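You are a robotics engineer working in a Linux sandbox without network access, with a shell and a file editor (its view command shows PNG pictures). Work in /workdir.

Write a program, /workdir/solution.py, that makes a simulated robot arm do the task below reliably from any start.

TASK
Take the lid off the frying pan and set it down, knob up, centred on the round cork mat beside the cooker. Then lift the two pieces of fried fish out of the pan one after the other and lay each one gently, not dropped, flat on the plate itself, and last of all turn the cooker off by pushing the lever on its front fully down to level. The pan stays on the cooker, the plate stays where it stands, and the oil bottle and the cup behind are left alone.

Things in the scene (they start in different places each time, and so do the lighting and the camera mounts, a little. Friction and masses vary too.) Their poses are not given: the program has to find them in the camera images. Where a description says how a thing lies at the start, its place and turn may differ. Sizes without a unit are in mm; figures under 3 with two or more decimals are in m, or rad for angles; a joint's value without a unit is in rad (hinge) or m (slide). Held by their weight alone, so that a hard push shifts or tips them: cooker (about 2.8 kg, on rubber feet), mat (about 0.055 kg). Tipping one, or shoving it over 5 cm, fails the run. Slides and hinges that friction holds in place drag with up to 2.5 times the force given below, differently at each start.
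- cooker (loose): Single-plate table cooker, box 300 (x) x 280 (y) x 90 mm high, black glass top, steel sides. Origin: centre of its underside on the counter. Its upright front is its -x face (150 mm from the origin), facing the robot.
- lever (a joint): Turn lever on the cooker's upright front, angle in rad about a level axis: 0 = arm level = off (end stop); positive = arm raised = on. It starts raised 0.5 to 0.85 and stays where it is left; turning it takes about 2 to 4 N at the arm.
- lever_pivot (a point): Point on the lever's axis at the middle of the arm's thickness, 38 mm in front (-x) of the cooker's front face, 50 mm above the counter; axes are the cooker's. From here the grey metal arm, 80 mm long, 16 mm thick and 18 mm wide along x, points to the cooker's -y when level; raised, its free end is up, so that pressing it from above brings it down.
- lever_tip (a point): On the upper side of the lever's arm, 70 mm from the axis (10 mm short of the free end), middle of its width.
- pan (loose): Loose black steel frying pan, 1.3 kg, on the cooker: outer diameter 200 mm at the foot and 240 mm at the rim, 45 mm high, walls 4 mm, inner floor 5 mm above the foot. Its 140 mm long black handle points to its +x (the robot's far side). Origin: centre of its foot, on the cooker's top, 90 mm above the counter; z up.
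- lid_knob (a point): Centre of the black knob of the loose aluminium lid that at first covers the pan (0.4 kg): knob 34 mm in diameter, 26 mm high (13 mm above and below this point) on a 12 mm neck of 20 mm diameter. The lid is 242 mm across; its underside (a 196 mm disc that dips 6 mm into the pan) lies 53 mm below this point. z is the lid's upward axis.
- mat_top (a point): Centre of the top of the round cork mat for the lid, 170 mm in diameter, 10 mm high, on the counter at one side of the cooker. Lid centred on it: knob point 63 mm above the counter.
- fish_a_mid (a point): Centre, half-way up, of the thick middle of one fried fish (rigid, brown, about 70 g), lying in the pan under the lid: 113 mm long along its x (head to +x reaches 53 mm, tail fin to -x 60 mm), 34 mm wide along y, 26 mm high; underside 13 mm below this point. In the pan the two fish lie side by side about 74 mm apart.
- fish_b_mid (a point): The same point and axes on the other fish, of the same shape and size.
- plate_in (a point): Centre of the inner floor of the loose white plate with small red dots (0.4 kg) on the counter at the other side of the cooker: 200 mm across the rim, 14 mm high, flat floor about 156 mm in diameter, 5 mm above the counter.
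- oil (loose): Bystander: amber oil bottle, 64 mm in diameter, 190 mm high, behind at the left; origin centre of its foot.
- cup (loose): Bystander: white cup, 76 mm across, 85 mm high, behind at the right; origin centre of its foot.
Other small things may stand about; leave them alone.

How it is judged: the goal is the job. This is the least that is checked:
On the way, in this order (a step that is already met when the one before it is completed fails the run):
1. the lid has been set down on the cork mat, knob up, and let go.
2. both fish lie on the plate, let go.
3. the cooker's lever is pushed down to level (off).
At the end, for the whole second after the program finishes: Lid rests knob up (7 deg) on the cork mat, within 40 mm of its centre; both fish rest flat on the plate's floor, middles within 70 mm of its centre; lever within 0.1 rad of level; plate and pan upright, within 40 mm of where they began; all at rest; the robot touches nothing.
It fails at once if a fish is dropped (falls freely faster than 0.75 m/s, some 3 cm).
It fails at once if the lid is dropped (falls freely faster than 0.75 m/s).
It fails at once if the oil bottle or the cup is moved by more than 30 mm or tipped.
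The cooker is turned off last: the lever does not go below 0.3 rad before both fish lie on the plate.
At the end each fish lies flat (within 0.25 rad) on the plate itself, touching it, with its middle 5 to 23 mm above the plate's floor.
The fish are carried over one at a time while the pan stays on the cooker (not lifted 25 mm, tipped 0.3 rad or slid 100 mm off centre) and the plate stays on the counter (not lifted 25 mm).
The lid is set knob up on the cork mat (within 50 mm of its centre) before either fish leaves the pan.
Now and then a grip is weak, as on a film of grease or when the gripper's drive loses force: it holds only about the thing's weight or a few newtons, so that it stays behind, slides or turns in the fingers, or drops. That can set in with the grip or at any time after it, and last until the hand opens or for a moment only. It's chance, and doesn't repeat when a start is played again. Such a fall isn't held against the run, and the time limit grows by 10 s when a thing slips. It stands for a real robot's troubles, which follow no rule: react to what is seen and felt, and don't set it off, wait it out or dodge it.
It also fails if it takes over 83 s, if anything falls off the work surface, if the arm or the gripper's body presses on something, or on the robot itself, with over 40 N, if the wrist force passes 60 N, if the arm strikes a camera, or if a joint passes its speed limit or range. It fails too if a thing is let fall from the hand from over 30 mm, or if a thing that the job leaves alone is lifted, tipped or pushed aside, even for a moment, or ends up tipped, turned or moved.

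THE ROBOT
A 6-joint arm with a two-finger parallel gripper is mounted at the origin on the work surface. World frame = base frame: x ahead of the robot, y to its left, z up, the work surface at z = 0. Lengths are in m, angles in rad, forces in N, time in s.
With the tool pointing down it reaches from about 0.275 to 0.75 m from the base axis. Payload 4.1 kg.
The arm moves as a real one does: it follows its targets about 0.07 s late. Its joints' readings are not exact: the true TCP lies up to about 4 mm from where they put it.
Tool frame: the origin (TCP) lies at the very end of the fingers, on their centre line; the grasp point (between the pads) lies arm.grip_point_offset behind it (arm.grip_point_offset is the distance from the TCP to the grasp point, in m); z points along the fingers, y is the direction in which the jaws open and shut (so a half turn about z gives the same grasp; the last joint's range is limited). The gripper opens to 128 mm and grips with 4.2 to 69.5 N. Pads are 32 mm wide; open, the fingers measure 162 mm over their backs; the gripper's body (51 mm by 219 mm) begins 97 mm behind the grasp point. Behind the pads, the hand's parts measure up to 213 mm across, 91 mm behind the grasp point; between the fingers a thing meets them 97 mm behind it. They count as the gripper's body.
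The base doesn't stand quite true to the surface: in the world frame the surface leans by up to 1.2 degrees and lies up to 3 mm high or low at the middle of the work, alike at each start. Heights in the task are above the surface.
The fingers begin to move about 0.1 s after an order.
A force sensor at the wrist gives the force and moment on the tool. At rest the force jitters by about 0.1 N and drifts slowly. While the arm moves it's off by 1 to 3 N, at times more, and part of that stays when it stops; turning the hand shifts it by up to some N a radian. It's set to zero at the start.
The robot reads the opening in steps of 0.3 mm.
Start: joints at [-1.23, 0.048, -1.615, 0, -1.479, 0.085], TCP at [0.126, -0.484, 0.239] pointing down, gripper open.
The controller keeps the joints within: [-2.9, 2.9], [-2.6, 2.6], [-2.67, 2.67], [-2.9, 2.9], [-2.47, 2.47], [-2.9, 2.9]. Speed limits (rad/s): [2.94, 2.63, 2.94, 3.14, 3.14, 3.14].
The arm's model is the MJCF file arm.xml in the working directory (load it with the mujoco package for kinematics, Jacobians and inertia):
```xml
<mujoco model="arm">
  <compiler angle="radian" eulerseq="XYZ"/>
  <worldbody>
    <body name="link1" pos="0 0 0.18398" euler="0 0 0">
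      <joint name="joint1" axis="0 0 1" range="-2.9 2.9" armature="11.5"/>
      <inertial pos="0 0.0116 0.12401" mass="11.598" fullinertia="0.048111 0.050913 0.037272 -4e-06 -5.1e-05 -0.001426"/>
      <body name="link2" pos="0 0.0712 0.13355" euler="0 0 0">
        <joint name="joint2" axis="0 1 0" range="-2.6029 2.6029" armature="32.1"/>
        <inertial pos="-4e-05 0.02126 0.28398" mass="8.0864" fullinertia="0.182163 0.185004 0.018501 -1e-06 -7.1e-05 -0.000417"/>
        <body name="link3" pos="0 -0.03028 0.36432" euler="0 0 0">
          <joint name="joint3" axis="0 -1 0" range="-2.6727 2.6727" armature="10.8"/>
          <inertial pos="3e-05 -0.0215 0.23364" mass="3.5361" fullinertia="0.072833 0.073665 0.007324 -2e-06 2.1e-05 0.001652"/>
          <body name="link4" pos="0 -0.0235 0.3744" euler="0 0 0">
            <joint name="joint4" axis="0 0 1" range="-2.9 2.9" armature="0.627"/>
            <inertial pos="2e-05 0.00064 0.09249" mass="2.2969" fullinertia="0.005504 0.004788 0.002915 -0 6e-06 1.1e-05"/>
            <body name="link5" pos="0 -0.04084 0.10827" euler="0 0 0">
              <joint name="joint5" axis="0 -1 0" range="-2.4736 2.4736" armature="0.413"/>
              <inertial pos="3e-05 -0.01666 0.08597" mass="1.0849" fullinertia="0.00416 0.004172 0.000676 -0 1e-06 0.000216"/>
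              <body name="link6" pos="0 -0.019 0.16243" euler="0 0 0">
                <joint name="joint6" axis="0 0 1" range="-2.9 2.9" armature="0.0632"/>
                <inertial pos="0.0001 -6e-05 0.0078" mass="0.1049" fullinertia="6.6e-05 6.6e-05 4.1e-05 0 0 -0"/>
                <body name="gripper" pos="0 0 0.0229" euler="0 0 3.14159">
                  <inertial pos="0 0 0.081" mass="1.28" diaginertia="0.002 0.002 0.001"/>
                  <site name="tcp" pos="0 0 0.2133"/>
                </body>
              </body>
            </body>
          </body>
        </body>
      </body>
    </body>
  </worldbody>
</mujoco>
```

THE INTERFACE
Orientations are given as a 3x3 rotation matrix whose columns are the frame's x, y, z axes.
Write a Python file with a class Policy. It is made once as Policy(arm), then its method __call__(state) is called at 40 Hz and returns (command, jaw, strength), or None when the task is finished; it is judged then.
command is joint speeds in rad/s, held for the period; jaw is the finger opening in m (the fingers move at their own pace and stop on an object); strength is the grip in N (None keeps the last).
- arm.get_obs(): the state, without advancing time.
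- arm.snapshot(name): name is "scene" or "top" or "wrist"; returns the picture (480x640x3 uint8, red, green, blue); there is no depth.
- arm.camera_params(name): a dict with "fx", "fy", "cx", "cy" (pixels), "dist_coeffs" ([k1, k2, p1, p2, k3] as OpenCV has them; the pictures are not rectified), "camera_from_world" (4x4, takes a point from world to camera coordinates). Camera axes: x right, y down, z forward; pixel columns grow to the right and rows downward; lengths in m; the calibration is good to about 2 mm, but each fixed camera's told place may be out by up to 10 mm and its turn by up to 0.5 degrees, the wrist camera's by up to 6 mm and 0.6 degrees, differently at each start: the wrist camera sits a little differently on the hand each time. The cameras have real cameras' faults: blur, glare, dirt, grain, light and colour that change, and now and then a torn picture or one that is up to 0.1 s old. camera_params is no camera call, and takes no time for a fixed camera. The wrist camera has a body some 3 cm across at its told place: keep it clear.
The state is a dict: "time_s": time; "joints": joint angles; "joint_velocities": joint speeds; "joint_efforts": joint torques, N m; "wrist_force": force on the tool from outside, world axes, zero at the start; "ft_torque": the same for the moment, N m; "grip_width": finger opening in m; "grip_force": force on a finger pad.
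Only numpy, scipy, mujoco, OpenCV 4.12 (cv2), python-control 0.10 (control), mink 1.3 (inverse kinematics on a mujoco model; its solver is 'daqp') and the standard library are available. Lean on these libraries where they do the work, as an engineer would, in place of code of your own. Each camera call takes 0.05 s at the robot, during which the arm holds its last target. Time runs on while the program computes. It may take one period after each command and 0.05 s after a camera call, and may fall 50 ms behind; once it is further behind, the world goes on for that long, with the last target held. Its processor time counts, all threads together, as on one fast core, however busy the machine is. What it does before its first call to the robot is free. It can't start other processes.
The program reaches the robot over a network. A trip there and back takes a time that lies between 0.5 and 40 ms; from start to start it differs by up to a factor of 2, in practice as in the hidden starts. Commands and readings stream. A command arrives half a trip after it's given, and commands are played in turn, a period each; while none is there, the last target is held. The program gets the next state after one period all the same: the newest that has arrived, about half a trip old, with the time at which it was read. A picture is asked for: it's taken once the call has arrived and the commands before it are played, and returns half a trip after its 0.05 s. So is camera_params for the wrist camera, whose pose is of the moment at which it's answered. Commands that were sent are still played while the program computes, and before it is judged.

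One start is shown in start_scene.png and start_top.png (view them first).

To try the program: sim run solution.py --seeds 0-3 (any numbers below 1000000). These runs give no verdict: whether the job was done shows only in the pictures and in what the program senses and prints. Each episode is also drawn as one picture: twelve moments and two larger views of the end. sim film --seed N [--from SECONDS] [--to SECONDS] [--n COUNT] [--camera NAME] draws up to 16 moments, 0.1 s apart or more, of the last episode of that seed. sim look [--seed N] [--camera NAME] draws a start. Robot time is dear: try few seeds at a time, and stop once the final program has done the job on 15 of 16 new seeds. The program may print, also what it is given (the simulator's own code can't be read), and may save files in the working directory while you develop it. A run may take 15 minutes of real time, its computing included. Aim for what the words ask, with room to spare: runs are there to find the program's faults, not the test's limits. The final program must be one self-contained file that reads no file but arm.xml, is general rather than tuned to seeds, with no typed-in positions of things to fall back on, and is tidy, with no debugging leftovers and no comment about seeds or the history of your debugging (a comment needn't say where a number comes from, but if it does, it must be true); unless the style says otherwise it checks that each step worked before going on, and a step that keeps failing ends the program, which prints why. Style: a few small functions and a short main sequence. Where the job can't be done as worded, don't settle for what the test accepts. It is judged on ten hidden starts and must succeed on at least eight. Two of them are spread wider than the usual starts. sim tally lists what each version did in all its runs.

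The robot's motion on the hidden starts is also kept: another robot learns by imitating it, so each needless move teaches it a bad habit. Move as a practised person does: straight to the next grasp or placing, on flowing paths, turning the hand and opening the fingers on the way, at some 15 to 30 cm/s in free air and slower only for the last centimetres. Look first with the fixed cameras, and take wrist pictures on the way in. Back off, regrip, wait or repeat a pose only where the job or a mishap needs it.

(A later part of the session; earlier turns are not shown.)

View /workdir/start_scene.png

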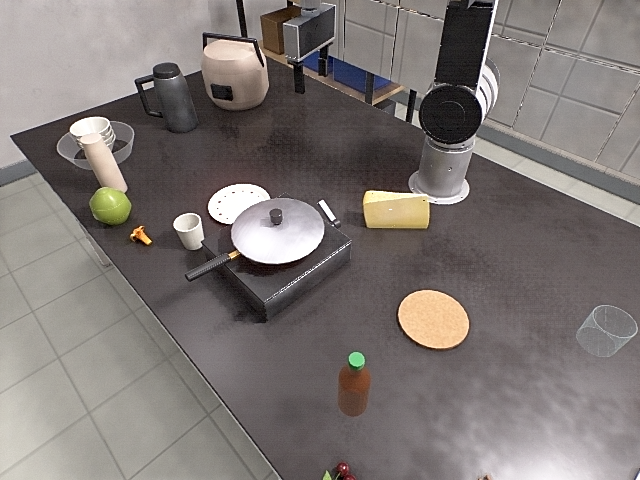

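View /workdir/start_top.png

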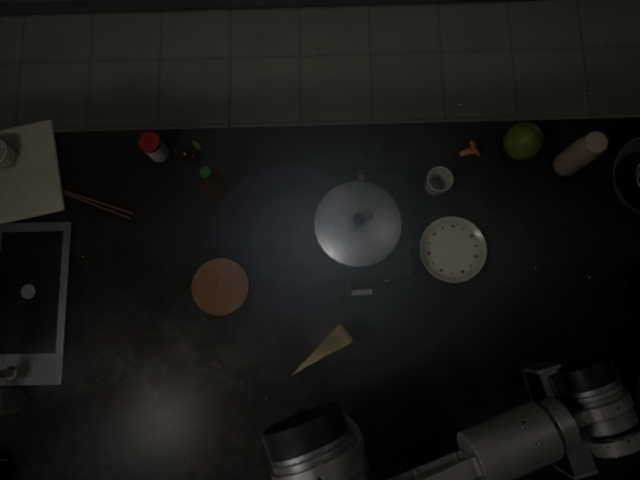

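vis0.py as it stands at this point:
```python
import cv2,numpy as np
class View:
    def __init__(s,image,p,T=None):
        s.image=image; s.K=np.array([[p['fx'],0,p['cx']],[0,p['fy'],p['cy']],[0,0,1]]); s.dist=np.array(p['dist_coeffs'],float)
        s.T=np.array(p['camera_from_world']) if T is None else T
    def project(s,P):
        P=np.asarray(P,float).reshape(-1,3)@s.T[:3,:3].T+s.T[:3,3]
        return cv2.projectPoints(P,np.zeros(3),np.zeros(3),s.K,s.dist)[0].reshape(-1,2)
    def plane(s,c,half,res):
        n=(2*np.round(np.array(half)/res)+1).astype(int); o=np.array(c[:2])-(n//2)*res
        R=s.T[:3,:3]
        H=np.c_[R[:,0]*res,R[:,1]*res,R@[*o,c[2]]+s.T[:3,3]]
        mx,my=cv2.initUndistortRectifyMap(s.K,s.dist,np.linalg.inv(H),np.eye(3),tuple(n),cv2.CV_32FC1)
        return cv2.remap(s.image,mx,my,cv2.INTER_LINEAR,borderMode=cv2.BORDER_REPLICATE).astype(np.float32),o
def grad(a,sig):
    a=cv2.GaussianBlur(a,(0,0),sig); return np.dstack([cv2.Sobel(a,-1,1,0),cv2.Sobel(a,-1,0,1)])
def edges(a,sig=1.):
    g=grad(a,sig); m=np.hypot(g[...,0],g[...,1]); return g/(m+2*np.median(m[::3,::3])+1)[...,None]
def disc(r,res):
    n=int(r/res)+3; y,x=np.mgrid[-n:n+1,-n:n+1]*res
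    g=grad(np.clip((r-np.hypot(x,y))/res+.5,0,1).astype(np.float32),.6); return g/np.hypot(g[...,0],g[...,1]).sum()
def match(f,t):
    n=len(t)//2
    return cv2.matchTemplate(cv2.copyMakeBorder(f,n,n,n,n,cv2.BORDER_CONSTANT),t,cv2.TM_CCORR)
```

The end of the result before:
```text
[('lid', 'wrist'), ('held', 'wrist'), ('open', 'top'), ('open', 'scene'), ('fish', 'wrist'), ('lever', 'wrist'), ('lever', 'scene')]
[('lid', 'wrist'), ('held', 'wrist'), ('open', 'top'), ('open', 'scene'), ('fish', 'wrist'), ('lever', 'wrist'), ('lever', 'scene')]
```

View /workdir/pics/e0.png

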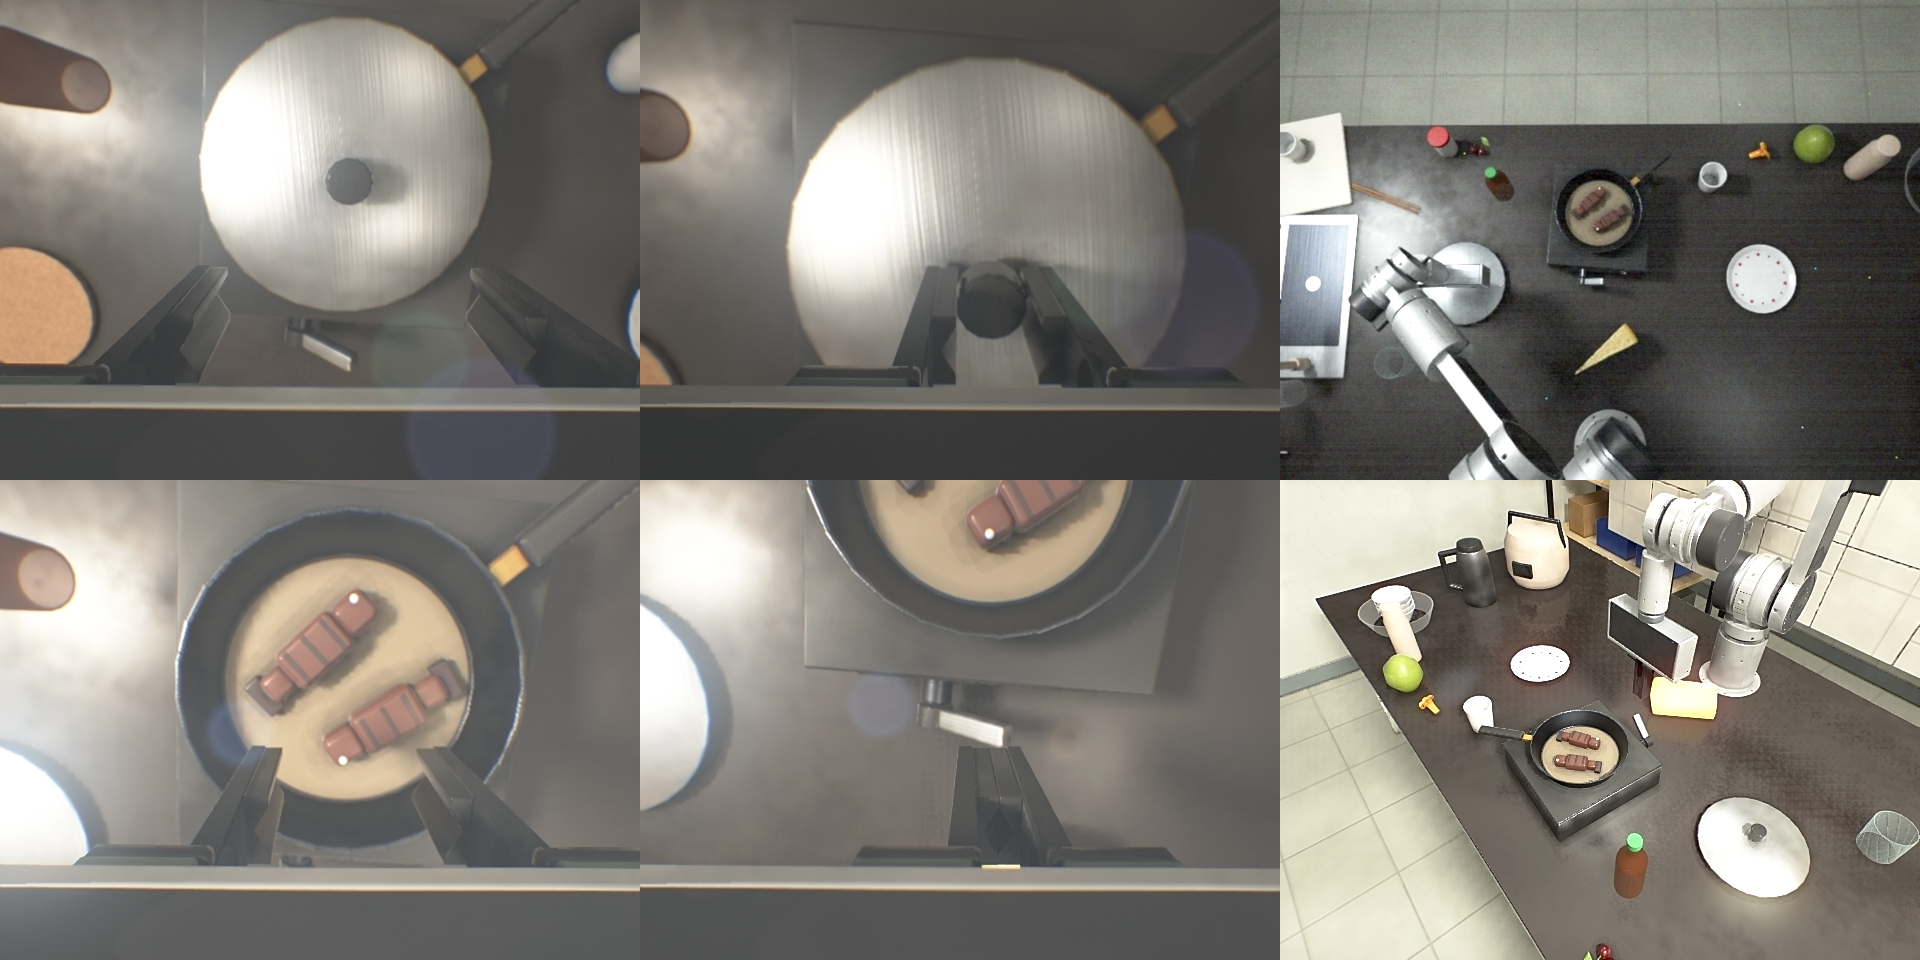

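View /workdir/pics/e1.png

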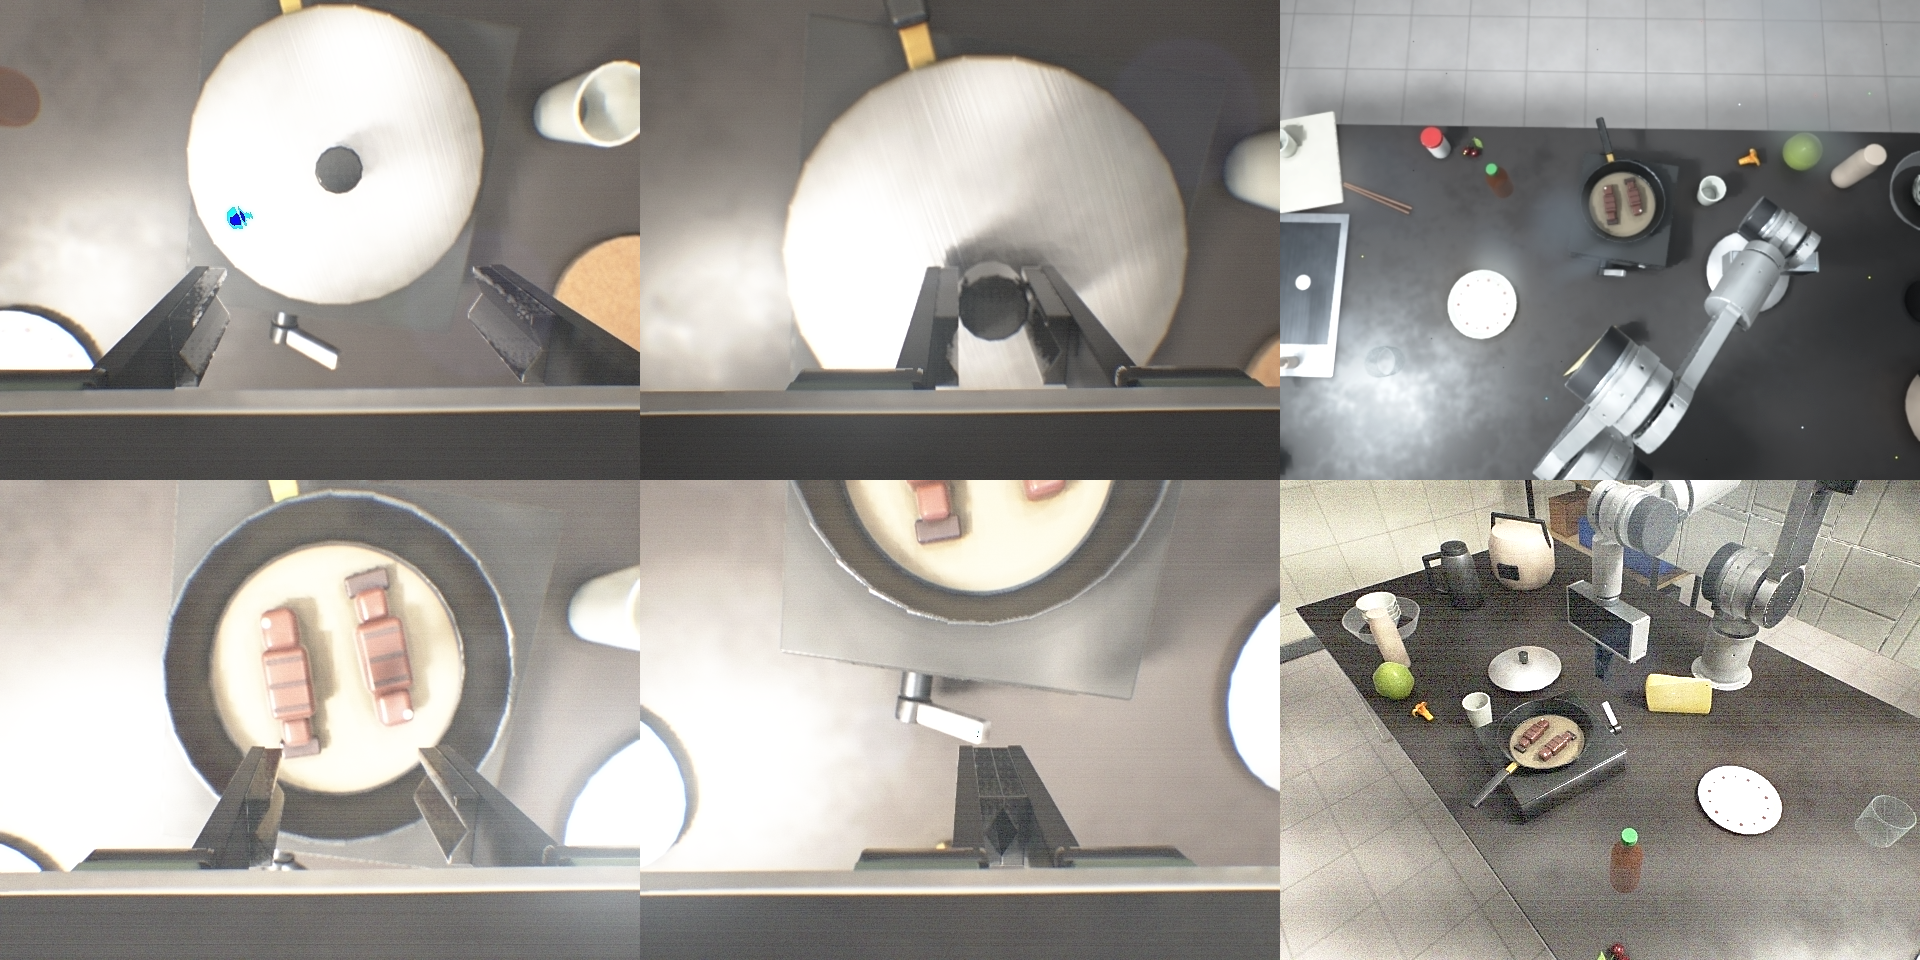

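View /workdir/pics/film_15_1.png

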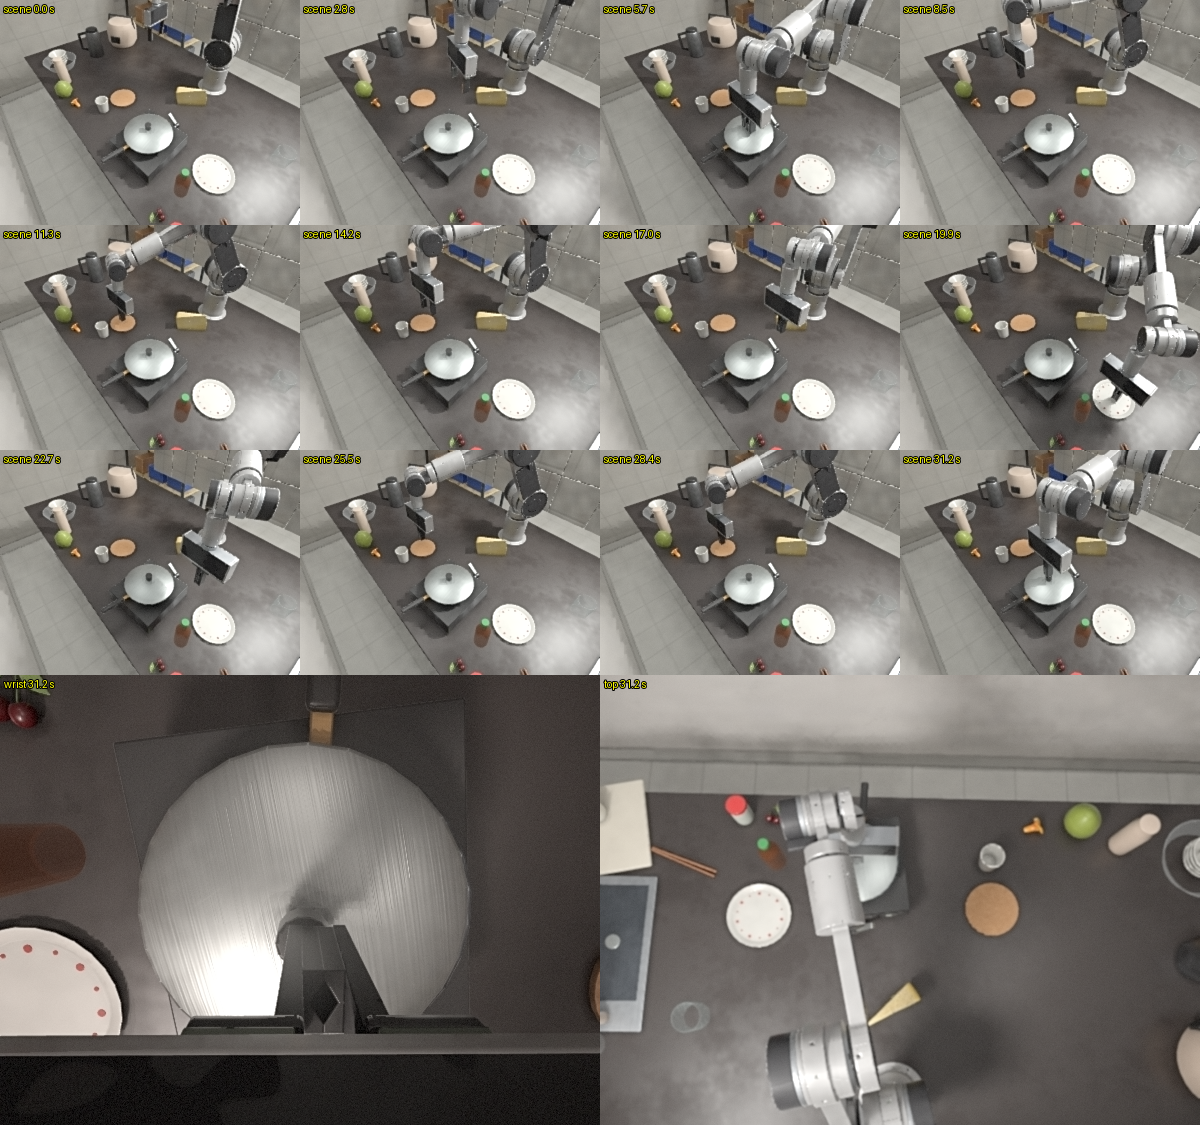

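```bash
cd /workdir; python -c "import matplotlib" ; cat > v3.py <<'E'
import pickle,glob
from vis0 import *
np.set_printoptions(precision=4,suppress=True,linewidth=200)
rows=[]
for k,f in enumerate(sorted(glob.glob('d/ex*'))):
    L,P=pickle.load(open(f,'rb'))
    if k==0:
        for r in L[150:470:4]: print(r[[0,1,2,3,7]],r[8:11].round(1),r[11:13])
        i=L[:,10].argmax()
        for r in L[i-14:i+14]: print(r[[0,1,2,3,7]],r[8:11].round(1),r[11:13])
    ims=[]
    for i,z,dx,h in((7,.115,.04,.13),(8,.09,.03,.13)):
        t,n,im,p,T,w=P[i]
        ims.append(View(im,p).plane((T[0,3]+dx,T[1,3],z),(h,h),.0004)[0])
    rows.append(np.hstack(ims))
cv2.imwrite('pics/r.png',np.vstack(rows)[...,::-1])
E
python v3.py
```

View /workdir/pics/r.png

```text
[4.35   0.6378 0.029  0.2077 0.2192] [ 0.1  2.2 -0.8] [0.0699 0.    ]
[4.45   0.638  0.029  0.1977 0.2069] [ 0.4  2.6 -0.6] [0.0699 0.    ]
[4.55   0.638  0.029  0.1878 0.1989] [-0.4  2.4 -0.1] [0.0699 0.    ]
[4.65   0.638  0.029  0.1783 0.192 ] [-0.6  1.8  0.7] [0.0699 0.    ]
[4.75   0.638  0.029  0.1713 0.184 ] [-0.3  2.2  0.3] [0.0699 0.    ]
[4.85   0.638  0.029  0.1684 0.1752] [-0.2  2.5 -0.6] [0.0699 0.    ]
[4.95  0.638 0.029 0.168 0.169] [-0.6  2.2 -0.9] [0.0699 0.    ]
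[5.05   0.638  0.029  0.168  0.1677] [-0.6  2.3 -0.4] [0.0699 0.    ]
[5.15   0.638  0.029  0.168  0.1682] [-0.5  2.  -0. ] [0.0664 0.    ]
[5.25   0.638  0.029  0.168  0.1687] [-0.4  2.2  0.2] [0.0488 0.    ]
[5.35   0.638  0.029  0.168  0.1689] [-1.   2.9 -2.5] [ 0.0336 30.0009]
[5.45   0.638  0.029  0.168  0.1689] [-0.5  2.1 -3.2] [ 0.0336 30.0001]
[5.55   0.638  0.029  0.168  0.1689] [-0.6  2.1 -3.3] [ 0.0336 29.9998]
[5.65   0.638  0.029  0.168  0.1689] [-0.6  2.2 -3.3] [ 0.0336 29.9999]
[5.75   0.638  0.029  0.168  0.1689] [-0.7  2.  -3.2] [ 0.0336 29.9998]
[5.85   0.638  0.029  0.168  0.1689] [-0.7  2.  -3.2] [ 0.0336 29.9998]
[6.0667 0.638  0.029  0.1682 0.1689] [-0.6  2.2 -3.1] [ 0.0336 29.9998]
[6.1667 0.638  0.029  0.1713 0.1689] [-0.6  2.1 -3.3] [ 0.0336 29.9994]
[6.2667 0.638  0.029  0.1802 0.1699] [-0.2  1.6 -4.8] [ 0.0336 29.9932]
[6.3667 0.6372 0.0307 0.1928 0.176 ] [-0.8  3.  -5.4] [ 0.0336 29.9931]
[6.4667 0.633  0.0395 0.2017 0.1893] [-0.1  1.9 -3.8] [ 0.0336 29.9937]
[6.5667 0.6244 0.0572 0.2048 0.2029] [ 1.5  0.3 -2.7] [ 0.0336 29.9946]
[6.6667 0.6139 0.0791 0.205  0.2086] [ 0.5  0.3 -3.3] [ 0.0336 29.9945]
[6.7667 0.6032 0.1013 0.205  0.2077] [ 0.7  2.6 -4.3] [ 0.0336 29.9939]
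[6.8667 0.5925 0.1236 0.205  0.2067] [-0.3  2.3 -3.3] [ 0.0336 29.9931]
[6.9667 0.5818 0.1458 0.205  0.2071] [-0.3  2.  -3.9] [ 0.0336 29.993 ]
[7.0667 0.5711 0.1681 0.205  0.2075] [-0.6  2.5 -3.8] [ 0.0336 29.9935]
[7.1667 0.5604 0.1903 0.205  0.2074] [ 0.2  2.2 -3.7] [ 0.0336 29.9926]
[7.2667 0.5497 0.2126 0.205  0.2073] [-0.4  1.3 -2.9] [ 0.0336 29.9932]
[7.3667 0.539  0.2348 0.205  0.2073] [-0.9  2.3 -3.8] [ 0.0336 29.9931]
[7.4667 0.5283 0.2571 0.205  0.2073] [-0.   1.8 -3.8] [ 0.0336 29.9936]
[7.5667 0.5176 0.2794 0.205  0.2073] [ 0.   2.2 -3.3] [ 0.0336 29.9935]
[7.6667 0.5069 0.3016 0.205  0.2073] [ 0.1  2.2 -3.7] [ 0.0336 29.9928]
[7.7667 0.4962 0.3239 0.205  0.2075] [-1.5  2.4 -4.2] [ 0.0336 29.993 ]
[7.8667 0.4855 0.3461 0.205  0.2076] [-1.5  1.9 -3.8] [ 0.0336 29.9936]
[7.9667 0.4748 0.3684 0.205  0.2077] [-0.6  1.5 -3.7] [ 0.0336 29.9931]
[8.0667 0.4641 0.3905 0.2049 0.2076] [-1.1  2.4 -3. ] [ 0.0336 29.9932]
[8.1667 0.4548 0.4098 0.2023 0.2076] [-0.3  1.4 -3.7] [ 0.0336 29.9937]
[8.2667 0.4495 0.421  0.1923 0.2066] [-1.4  3.1 -3.3] [ 0.0336 29.9926]
[8.3667 0.4481 0.4239 0.1749 0.1999] [-1.6  4.1 -2.1] [ 0.0336 29.9919]
[8.4667 0.448  0.424  0.155  0.1835] [ 0.3  2.7 -2.7] [ 0.0336 29.9917]
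[8.5667 0.448  0.424  0.135  0.1614] [-0.1  1.8 -4.6] [ 0.0336 29.9934]
[8.6667 0.448  0.424  0.115  0.1403] [-0.2  2.3 -4.3] [ 0.0336 29.9926]
[8.7667 0.448  0.424  0.0951 0.1207] [-0.4  2.1 -4.2] [ 0.0336 29.9931]
[8.8667 0.448  0.424  0.0777 0.1011] [-0.5  2.2 -3.5] [ 0.0336 29.9935]
[8.9667 0.448  0.424  0.0677 0.082 ] [-0.6  2.2 -5. ] [ 0.0336 29.993 ]
[9.0667 0.448  0.424  0.0651 0.0678] [-0.5  1.7 -5.8] [ 0.0336 29.9934]
[9.1667 0.448  0.424  0.065  0.0631] [-0.5  1.6 -5.2] [ 0.0336 29.9932]
[9.2667 0.448  0.424  0.065  0.0649] [-0.3  2.1 -4.2] [ 0.0336 29.9932]
[9.3667 0.448  0.424  0.0643 0.0672] [-0.3  2.6 -3.5] [ 0.0336 29.9932]
[9.4667 0.448  0.424  0.0628 0.0677] [-0.5  2.  -3.8] [ 0.0336 29.9934]
[9.5667 0.448  0.424  0.0612 0.0666] [-0.2  2.2 -3.5] [ 0.0336 29.9931]
[9.6667 0.448  0.424  0.0597 0.0639] [-0.3  2.4 -3.7] [ 0.0336 29.9932]
[9.7667 0.448  0.424  0.0582 0.0611] [-0.4  2.  -4.2] [ 0.0336 29.993 ]
[9.8667 0.448  0.424  0.0567 0.0592] [-0.5  2.3 -4.1] [ 0.0336 29.9932]
[9.9667 0.448  0.424  0.0552 0.0578] [-0.5  2.  -3.7] [ 0.0336 29.9934]
[10.0667  0.448   0.424   0.0537  0.0565] [-0.5  2.1 -3.6] [ 0.0336 29.9934]
[10.1667  0.448   0.424   0.0522  0.055 ] [-0.4  2.1 -3.8] [ 0.0336 29.9931]
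[10.2667  0.448   0.424   0.0507  0.0534] [-0.4  1.9 -3.9] [ 0.0336 29.9933]
[10.3667  0.448   0.424   0.0492  0.0518] [-0.5  2.  -3.8] [ 0.0336 29.9933]
[10.4667  0.448   0.424   0.0477  0.0503] [-1.2  2.8 -1.3] [ 0.0336 30.0186]
[10.5667  0.448   0.424   0.0477  0.05  ] [-7.5 -0.1 22.3] [ 0.0336 30.0827]
[10.6667  0.448   0.424   0.0477  0.0497] [-0.9  1.8 -1. ] [0.037 0.   ]
[10.7667  0.448   0.424   0.0477  0.049 ] [-0.5  2.  -0.2] [0.0547 0.    ]
[10.8667  0.448   0.424   0.0477  0.0486] [-0.5  2.  -0. ] [0.0678 0.    ]
[10.9667  0.448   0.424   0.0477  0.0485] [-0.5  2.2  0. ] [0.0699 0.    ]
[11.0667  0.448   0.424   0.0477  0.0485] [-0.5  2.   0. ] [0.0699 0.    ]
[11.3333  0.448   0.424   0.0481  0.0484] [-0.5  2.1 -0. ] [0.0699 0.    ]
[11.4333  0.448   0.424   0.0531  0.0484] [-0.4  2.2  0.1] [0.0699 0.    ]
[11.5333  0.448   0.424   0.0679  0.0496] [-0.3  2.2 -1.3] [0.0699 0.    ]
[11.6333  0.448   0.424   0.0904  0.0592] [-0.7  2.2 -2.5] [0.0699 0.    ]
[11.7333  0.448   0.424   0.1147  0.0812] [-0.4  3.  -0.7] [0.0699 0.    ]
[11.8333  0.448   0.424   0.1391  0.1088] [-0.2  1.5  0.5] [0.0699 0.    ]
[11.9333  0.4481  0.4239  0.1633  0.1355] [0.  2.3 1.1] [0.0699 0.    ]
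[12.0333  0.4495  0.4205  0.1845  0.1599] [-0.6  2.2  0.1] [0.0699 0.    ]
[12.1333  0.4548  0.4078  0.1967  0.1824] [-0.4  3.2 -0. ] [0.0699 0.    ]
[12.2333  0.4642  0.3857  0.1999  0.1986] [0.2 3.4 1.9] [0.0699 0.    ]
[12.3333  0.4749  0.3604  0.2     0.2034] [0.4 3.9 1.3] [0.0699 0.    ]
[12.4333  0.4856  0.335   0.2     0.2018] [-0.4  2.5 -0.1] [0.0699 0.    ]
[12.5333  0.4964  0.3095  0.2     0.2008] [-0.4  1.6 -1. ] [0.0699 0.    ]
[19.6083  0.456  -0.444   0.0111  0.0138] [-0.6  2.   0.1] [0.0003 0.    ]
[19.6333  0.456  -0.444   0.0107  0.0134] [-0.4  2.   0.1] [0.0003 0.    ]
[19.6583  0.456  -0.444   0.0104  0.013 ] [-0.3  2.2  0. ] [0.0003 0.    ]
[19.6833  0.456  -0.444   0.01    0.0126] [-0.5  2.   0. ] [0.0003 0.    ]
[19.7083  0.456  -0.444   0.0096  0.0122] [-0.5  1.9  0.2] [0.0003 0.    ]
[19.7333  0.456  -0.444   0.0092  0.0118] [-0.5  2.1  0.2] [0.0003 0.    ]
[19.7583  0.456  -0.444   0.0089  0.0114] [-0.3  2.   0.3] [0.0003 0.    ]
[19.7833  0.456  -0.444   0.0085  0.0111] [-0.4  2.1  0.1] [0.0003 0.    ]
[19.8083  0.456  -0.444   0.0081  0.0107] [-0.4  2.3  0.1] [0.0003 0.    ]
[19.8333  0.456  -0.444   0.0077  0.0103] [-0.4  2.1  0. ] [0.0003 0.    ]
[19.8583  0.456  -0.444   0.0074  0.0099] [-0.6  2.1 -0.1] [0.0003 0.    ]
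[19.8833  0.456  -0.444   0.007   0.0096] [-0.8  2.4  0.2] [0.0003 0.    ]
[19.9083  0.456  -0.444   0.0066  0.0092] [-0.5  2.6  3.6] [0.0003 2.3445]
[19.9333  0.456  -0.444   0.0066  0.0091] [-2.6  6.1 21.3] [ 0.0003 10.5367]
[19.9583  0.456  -0.444   0.0066  0.009 ] [-3.9  8.  30. ] [ 0.0003 15.0082]
[19.9833  0.456  -0.444   0.0068  0.0091] [-5.3  8.1 28.5] [ 0.0003 14.2649]
[20.0083  0.456  -0.444   0.0071  0.0091] [-6.1  8.3 26.1] [ 0.0003 13.0647]
[20.0333  0.456  -0.444   0.0077  0.0091] [-6.1  8.3 26. ] [ 0.0003 12.9714]
[20.0583  0.456  -0.444   0.0088  0.0091] [-6.1  8.4 26. ] [ 0.0003 12.9645]
[20.0833  0.456  -0.444   0.0104  0.0091] [-6.   8.3 25.9] [ 0.0003 12.9401]
[20.1083  0.456  -0.444   0.0127  0.0091] [-5.1  7.3 24.6] [ 0.0003 12.359 ]
[20.1333  0.456  -0.444   0.0158  0.0091] [-3.8  5.7 19.5] [0.0003 9.835 ]
[20.1583  0.456  -0.444   0.0196  0.0092] [-1.8  2.9  7.5] [0.0003 3.878 ]
[20.1833  0.456  -0.444   0.0242  0.0094] [-0.2  2.5 -0.9] [0.0003 0.    ]
[20.2083  0.456  -0.444   0.0295  0.01  ] [ 0.3  2.1 -0.9] [0.0003 0.    ]
[20.2333  0.456  -0.444   0.0353  0.011 ] [ 0.4  2.7 -1.8] [0.0003 0.    ]
[20.2583  0.456  -0.444   0.0416  0.0128] [-0.3  2.5 -1.9] [0.0003 0.    ]
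[20.2833  0.456  -0.444   0.0482  0.0154] [-0.6  2.4 -2.7] [0.0003 0.    ]
[ WARN:0@1.170] global loadsave.cpp:1063 imwrite_ Unsupported depth image for selected encoder is fallbacked to CV_8U.
```

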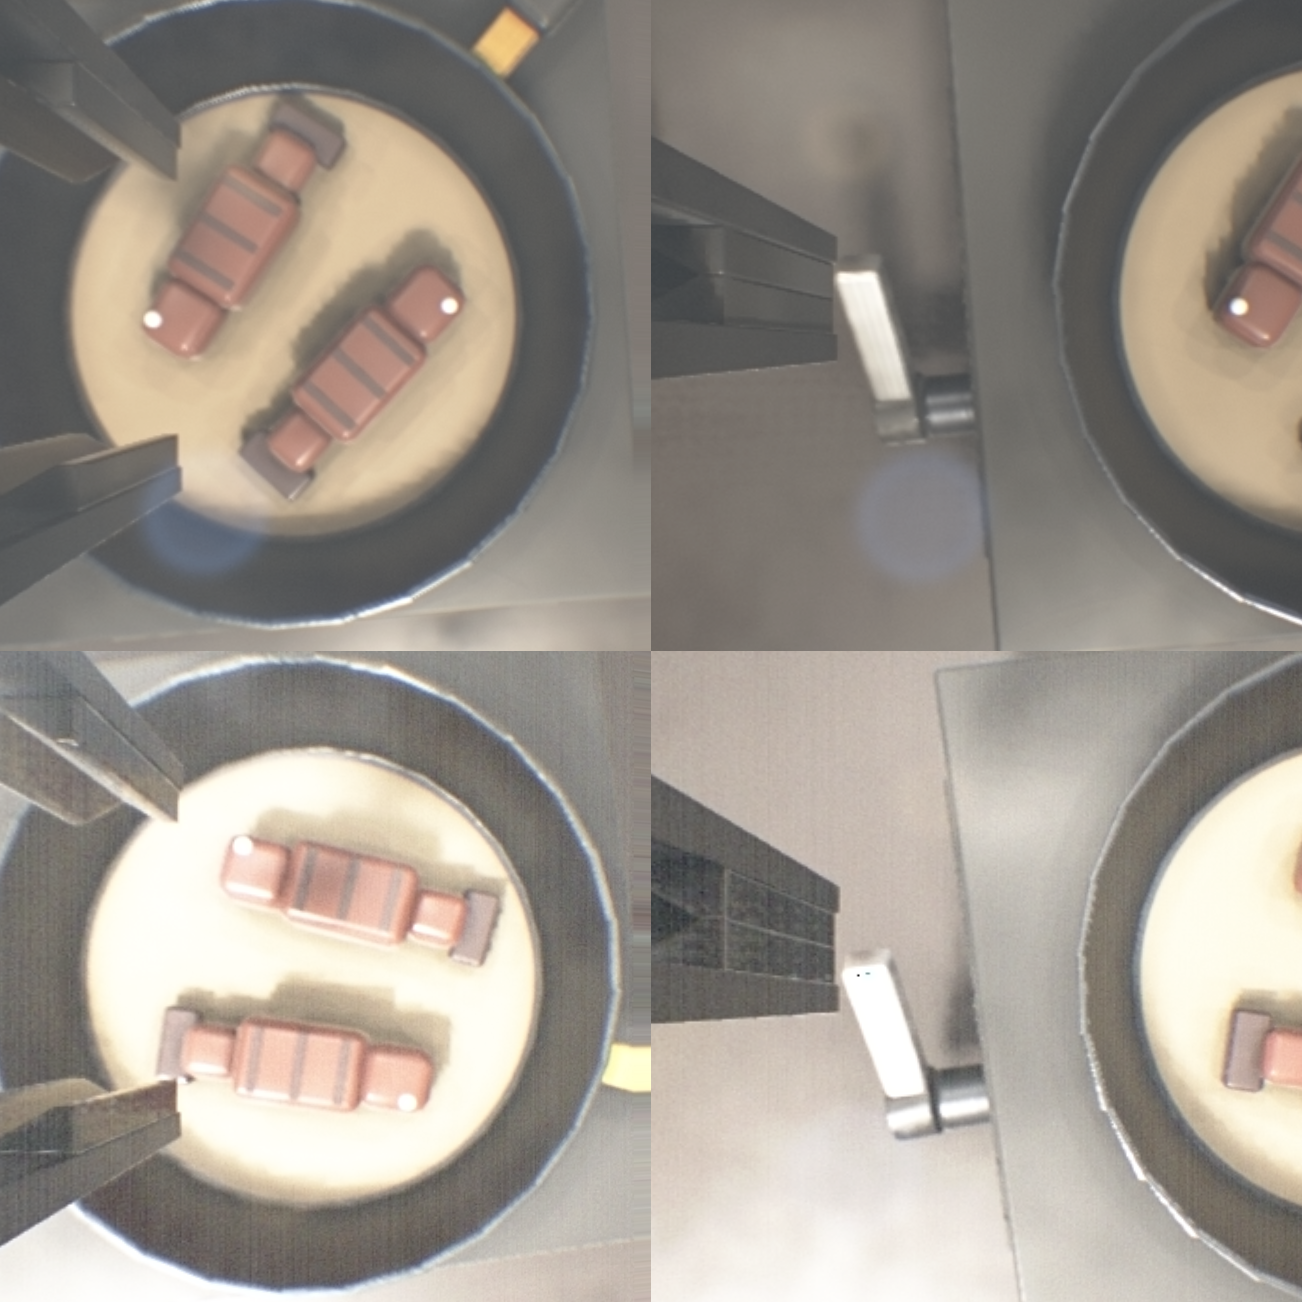

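```bash
cd /workdir; cat > a_vis.py <<'E'
"""Uncover the frying pan, serve the two fish on the plate and turn the cooker off.

A pose is (x, y, z, yaw, roll, pitch); all angles zero is an upright thing, or the hand pointing
down. Things are found by fitting their known outlines to the pictures. Motions are generators
that yield one command a period.
"""
import cv2
import mink
import mujoco
import numpy as np
from scipy.spatial.transform import Rotation
from scipy.stats import qmc

DT = 0.025
FAST, NEAR, SLOW, CREEP = 0.28, 0.12, 0.04, 0.010   # m/s
TURN = 1.3                                          # rad/s
TRIES = 4

# Heights above the counter.
COOKER_TOP, PAN_FLOOR, PAN_RIM, KNOB_ON_PAN = 0.090, 0.095, 0.135, 0.182
MAT_TOP, KNOB_ON_MAT, PLATE_FLOOR, PLATE_RIM = 0.010, 0.063, 0.005, 0.014
FISH_MID, FISH_WIDTH, KNOB_WIDTH = 0.013, 0.034, 0.034
PIVOT = np.array([-0.188, 0.040, 0.050])            # lever pivot in the cooker's frame

# Weights of red, green and blue that make a thing stand out.
GREY, ORANGE, RED = (0.3, 0.4, 0.3), (1, 0, -1), (1, -2, 1)

HAND_DOWN = np.diag([1.0, -1.0, -1.0])
SPREAD = qmc.Halton(6, seed=0).random(20000) * 2 - 1


class Failure(Exception):
    """A step did not work and cannot be put right."""


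# ---------------------------------------------------------------- geometry

def pose(x, y, z, yaw=0.0, roll=0.0, pitch=0.0):
    return np.array([x, y, z, yaw, roll, pitch], float)


def frames(poses):
    """The 4x4 transforms of one pose or of an array of them."""
    poses = np.asarray(poses, float)
    out = np.zeros(poses.shape[:-1] + (4, 4))
    out[..., :3, :3] = Rotation.from_euler("ZXY", poses[..., 3:]).as_matrix()
    out[..., :3, 3], out[..., 3, 3] = poses[..., :3], 1
    return out


def shifted(p, x=0.0, y=0.0, z=0.0):
    """Pose p moved along its own axes."""
    return np.r_[(frames(p) @ [x, y, z, 1])[:3], p[3:]]


def at_height(p, z):
    """The upright pose over p at height z."""
    return pose(p[0], p[1], z, p[3])


def apart(a, b):
    return np.hypot(*(a[:2] - b[:2]))


def counter(p):
    """Height of the counter in the base frame; the lean was measured by touching things on it."""
    return 0.0055 - 0.007 * p[0] - 0.004 * p[1]


def standing(p, height):
    """The upright pose over p at a height above the counter."""
    return at_height(p, counter(p) + height)


def ring(radius, z, count):
    """A circle as rows of (point, outward normal)."""
    a = np.linspace(0, 2 * np.pi, count, endpoint=False)
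    normals = np.c_[np.cos(a), np.sin(a), 0 * a]
    return np.c_[radius * normals + [0, 0, z], normals]


def line(start, end, normal, count):
    """A straight edge, given in mm, as rows of (point, outward normal)."""
    return np.c_[np.linspace(start, end, count + 2)[1:-1] / 1000, np.tile(normal, (count, 1))]


def fish_pattern():
    """Points on and around a fish, and how red each should be."""
    x, y = (a.ravel() for a in np.mgrid[-69:64:6, -27:28:4.5])
    red = np.zeros(len(x))
    for middle, half_length, half_width, level in (
            (0, 25, 17, 1), (37, 16, 13, 1), (-35, 14, 10, 1), (-54, 6, 16, 0.5)):
        depth = np.minimum(half_length - abs(x - middle), half_width - abs(y))
        red = np.maximum(red, level * np.clip(0.5 + depth / 4, 0, 1))
    return np.c_[x, y, np.full(len(x), 5)] / 1000, (red - red.mean()) / red.std()


LID_RIM, KNOB_TOP = ring(0.1205, -0.046, 40), ring(0.017, 0.013, 20)
PLATE_EDGE, MAT_EDGE = ring(0.100, 0, 32), ring(0.085, 0, 32)
FISH_POINTS, FISH_REDNESS = fish_pattern()
COOKER_EDGES = np.r_[line((-150, -140, 90), (-150, 140, 90), (-1, 0, 0), 24),
                     line((-150, 140, 90), (150, 140, 90), (0, 1, 0), 14),
                     line((-150, -140, 90), (150, -140, 90), (0, -1, 0), 14)]
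LEVER_EDGES = np.r_[line((-9, -10, 8), (-9, -80, 8), (-1, 0, 0), 10),
                    line((9, -10, 8), (9, -80, 8), (1, 0, 0), 10),
                    line((-9, -80, 8), (9, -80, 8), (0, -1, 0), 5),
                    line((-9, -10, 8), (9, -10, 8), (0, 1, 0), 3)]


# ---------------------------------------------------------------- vision

class View:
    """One undistorted picture and the pose of the camera that took it."""

    def __init__(self, image, params, usable_rows=480):
        self.lens = np.array([[params["fx"], 0, params["cx"]], [0, params["fy"], params["cy"]], [0, 0, 1]])
        self.from_world = np.array(params["camera_from_world"])
        self.image = cv2.undistort(image, self.lens, np.array(params["dist_coeffs"]))[:usable_rows]
        self.channels = {}

    def channel(self, colour):
        """The smoothed picture in one colour, and its grain."""
        if colour not in self.channels:
            plane = cv2.GaussianBlur(self.image @ np.float32(colour), (0, 0), 1.0)
            grain = np.median(abs(plane[::8, 4::8] - plane[::8, ::8]))
            self.channels[colour] = plane, 3 * grain + 2
        return self.channels[colour]

    def sample(self, places, points, colour):
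        """Picture values at a thing's points for each of its places; NaN outside the picture."""
        to_pixels = np.float32(self.lens @ self.from_world[:3] @ places)
        u, v, w = (to_pixels[:, i] @ np.float32(np.c_[points, np.ones(len(points))]).T for i in range(3))
        return cv2.remap(self.channel(colour)[0], u / w, v / w, cv2.INTER_LINEAR, borderValue=np.nan)

    def contrast(self, places, outline, reach, colour=GREY):
        """How much brighter (-1 to 1) each point of an outline is just inside than just outside."""
        points, out = outline[:, :3], outline[:, 3:] * reach
        step = np.nan_to_num(self.sample(places, points - out, colour) - self.sample(places, points + out, colour))
        return step / (abs(step) + self.channel(colour)[1])


def search(score, views, centre, span, count=1000, reach=(0.006, 0.0015)):
    """The pose within centre +- span that scores best over the views, and that score.

    Poses are tried all over the range, then in ever tighter swarms around the best ones, while
    the distance at which edges are felt shrinks from reach[0] to reach[1].
    """
    poses = centre + SPREAD[:count] * span
    swarm = 2.5 * span / count ** (1 / np.count_nonzero(span))
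    for i, distance in enumerate(np.geomspace(*reach, 9)):
        places = frames(poses)
        scores = np.mean([score(view, places, distance) for view in views], axis=0)
        best = poses[np.argsort(-scores)[:max(30 - 5 * i, 5)]]
        near = np.repeat(best, 180 // len(best), axis=0)
        poses = np.r_[best, near + SPREAD[200 * i:][:len(near)] * swarm * 0.68 ** i]
    return best[0], scores.max()


def lid_score(view, places, reach):
    return (0.65 * view.contrast(places, LID_RIM, reach).mean(1)
            - 0.35 * view.contrast(places, KNOB_TOP, reach).mean(1))


def plate_score(view, places, reach):
    return view.contrast(places, PLATE_EDGE, reach).mean(1)


def mat_score(view, places, reach):
    return view.contrast(places, MAT_EDGE, reach, ORANGE).mean(1)


def fish_score(view, places, _reach):
    """Correlation of the picture's redness with a fish's shape."""
    red = np.nan_to_num(view.sample(places, FISH_POINTS, RED))
    return red @ FISH_REDNESS / len(FISH_REDNESS) / np.sqrt(red.var(1) + 9)


def cooker_score(view, places, reach):
    """Fit of the cooker's top edges and its lever; the pose's roll stands for the lever's angle."""
    lever, body = places.copy(), places.copy()
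    body[:, :3, 2] = 0, 0, 1
    body[:, :3, 1] = np.cross(body[:, :3, 2], body[:, :3, 0])
    lever[:, :, 3] = body @ np.r_[PIVOT, 1]
    return (abs(view.contrast(body, COOKER_EDGES, reach)).mean(1)
            + abs(view.contrast(lever, LEVER_EDGES, reach)).mean(1)) / 2
E
cat > t1.py <<'E'
import pickle,glob,time
from a_vis import *
cv2.setNumThreads(1)
np.set_printoptions(precision=4,suppress=True,linewidth=200)
def draw(im,v,T,pts,c=(0,255,0),s=1):
    q=(v.lens@v.from_world[:3]@T@np.c_[pts[:,:3],np.ones(len(pts))].T);q=(q[:2]/q[2]).T
    for u in q: cv2.circle(im,tuple(int(a) for a in np.round((u+.5)*s-.5)),1,c,-1)
def drawc(im,v,p,s=1):
    b=at_height(p,p[2]);draw(im,v,frames(b),COOKER_EDGES,s=s);draw(im,v,frames(np.r_[shifted(b,*PIVOT)[:3],p[3:]]),LEVER_EDGES,(255,0,0),s)
if __name__=='__main__':
  rows=[]
  for f in sorted(glob.glob('d/ex*')):
    L,P=pickle.load(open(f,'rb')); V=[View(p[2],p[3],372 if p[1]=='wrist' else 480) for p in P]
    t=time.time()
    c=standing(P[3][4][:3,3].tolist()+[0],KNOB_ON_PAN)+pose(.06,0,0)
    lid,s=search(lid_score,[V[3]],c,pose(.03,.03,0));print('lid',lid,s,time.time()-t)
    print(search(lid_score,[V[3]],c,pose(.03,.03,.02,0,.2,.2),4000))
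    print('rim',search(lambda v,p,r:v.contrast(p,LID_RIM,r).mean(1),[V[3]],lid,pose(.01,.01,.01)))
    print('knob',search(lambda v,p,r:-v.contrast(p,KNOB_TOP,r).mean(1),[V[3]],lid,pose(.01,.01,.0)))
    ims=[]
    for vs in([3],[8],[3,8]):
        t=time.time()
        ck,s=search(cooker_score,[V[i] for i in vs],standing(lid,0)+pose(0,0,0,0,-.68),pose(.035,.035,0,.5,.18),8000,(.005,.0015));print('cooker',ck,s,time.time()-t,shifted(at_height(ck,0),*PIVOT))
    for i in(3,8):
        im=cv2.resize(V[i].image,None,fx=1.5,fy=1.5);drawc(im,V[i],ck,1.5);ims.append(im)
        if i==3: draw(im,V[i],frames(lid),np.r_[LID_RIM,KNOB_TOP],s=1.5)
    for vs in([5],[6],[7]):
        t=time.time()
        print('fish',search(fish_score,[V[i] for i in vs],standing(lid,.108),pose(.06,.06,0,np.pi),3000),time.time()-t)
    rows.append(np.hstack(ims))
  cv2.imwrite('pics/r.png',np.vstack(rows)[...,::-1])
E
python t1.py
```

View /workdir/pics/r.png

```text
lid [0.6368 0.0288 0.1832 0.     0.     0.    ] 0.83835906 0.04759621620178223
(array([ 0.6378,  0.0292,  0.1849,  0.    , -0.011 ,  0.021 ]), np.float32(0.86978257))
rim (array([0.6364, 0.0283, 0.1863, 0.    , 0.    , 0.    ]), np.float32(0.8771784))
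knob (array([0.6383, 0.0283, 0.1832, 0.    , 0.    , 0.    ]), np.float32(0.8425627))
cooker [ 0.6306  0.0218  0.0009 -0.0623 -0.6985  0.    ] 0.62527263 0.10228514671325684 [ 0.4454  0.0735  0.05   -0.0623  0.      0.    ]
cooker [ 0.6307  0.0273  0.0009 -0.0626 -0.603   0.    ] 0.6653026 0.06367683410644531 [ 0.4455  0.079   0.05   -0.0626  0.      0.    ]
cooker [ 0.631   0.0242  0.0009 -0.0698 -0.6488  0.    ] 0.63068014 0.0793612003326416 [ 0.4462  0.0772  0.05   -0.0698  0.      0.    ]
fish (array([ 0.6763,  0.0605,  0.1089, -0.788 ,  0.    ,  0.    ]), np.float64(0.8827809677385859)) 0.12194323539733887
fish (array([ 0.671 ,  0.0705,  0.1089, -0.8585,  0.    ,  0.    ]), np.float64(0.8502300858032737)) 0.04227900505065918
fish (array([ 0.6655,  0.0555,  0.1089, -0.8318,  0.    ,  0.    ]), np.float64(0.9352766155622162)) 0.034853219985961914
lid [ 0.6725 -0.0585  0.1834  0.      0.      0.    ] 0.838483 0.01585841178894043
(array([ 0.6739, -0.059 ,  0.1889,  0.    ,  0.0061,  0.0261]), np.float32(0.9219028))
rim (array([ 0.6717, -0.0586,  0.1889,  0.    ,  0.    ,  0.    ]), np.float32(0.9167656))
knob (array([ 0.6738, -0.0603,  0.1834,  0.    ,  0.    ,  0.    ]), np.float32(0.9336432))
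cooker [ 0.658  -0.0647  0.001  -0.129  -0.5955  0.    ] 0.64799786 0.04602789878845215 [ 0.4767 -0.0009  0.05   -0.129   0.      0.    ]
cooker [ 0.6619 -0.0612  0.001  -0.1067 -0.587   0.    ] 0.65006024 0.0488893985748291 [ 0.4792 -0.0014  0.05   -0.1067  0.      0.    ]
cooker [ 0.6598 -0.0649  0.001  -0.1328 -0.5715  0.    ] 0.6419126 0.07833290100097656 [ 0.4788 -0.0004  0.05   -0.1328  0.      0.    ]
fish (array([ 0.6759, -0.0256,  0.109 ,  0.125 ,  0.    ,  0.    ]), np.float64(0.9061623828404148)) 0.08182930946350098
fish (array([ 0.6922, -0.0918,  0.109 , -2.8531,  0.    ,  0.    ]), np.float64(0.863376415259697)) 0.04023861885070801
fish (array([ 0.69  , -0.095 ,  0.109 , -2.8634,  0.    ,  0.    ]), np.float64(0.9017462475303198)) 0.03876638412475586
```

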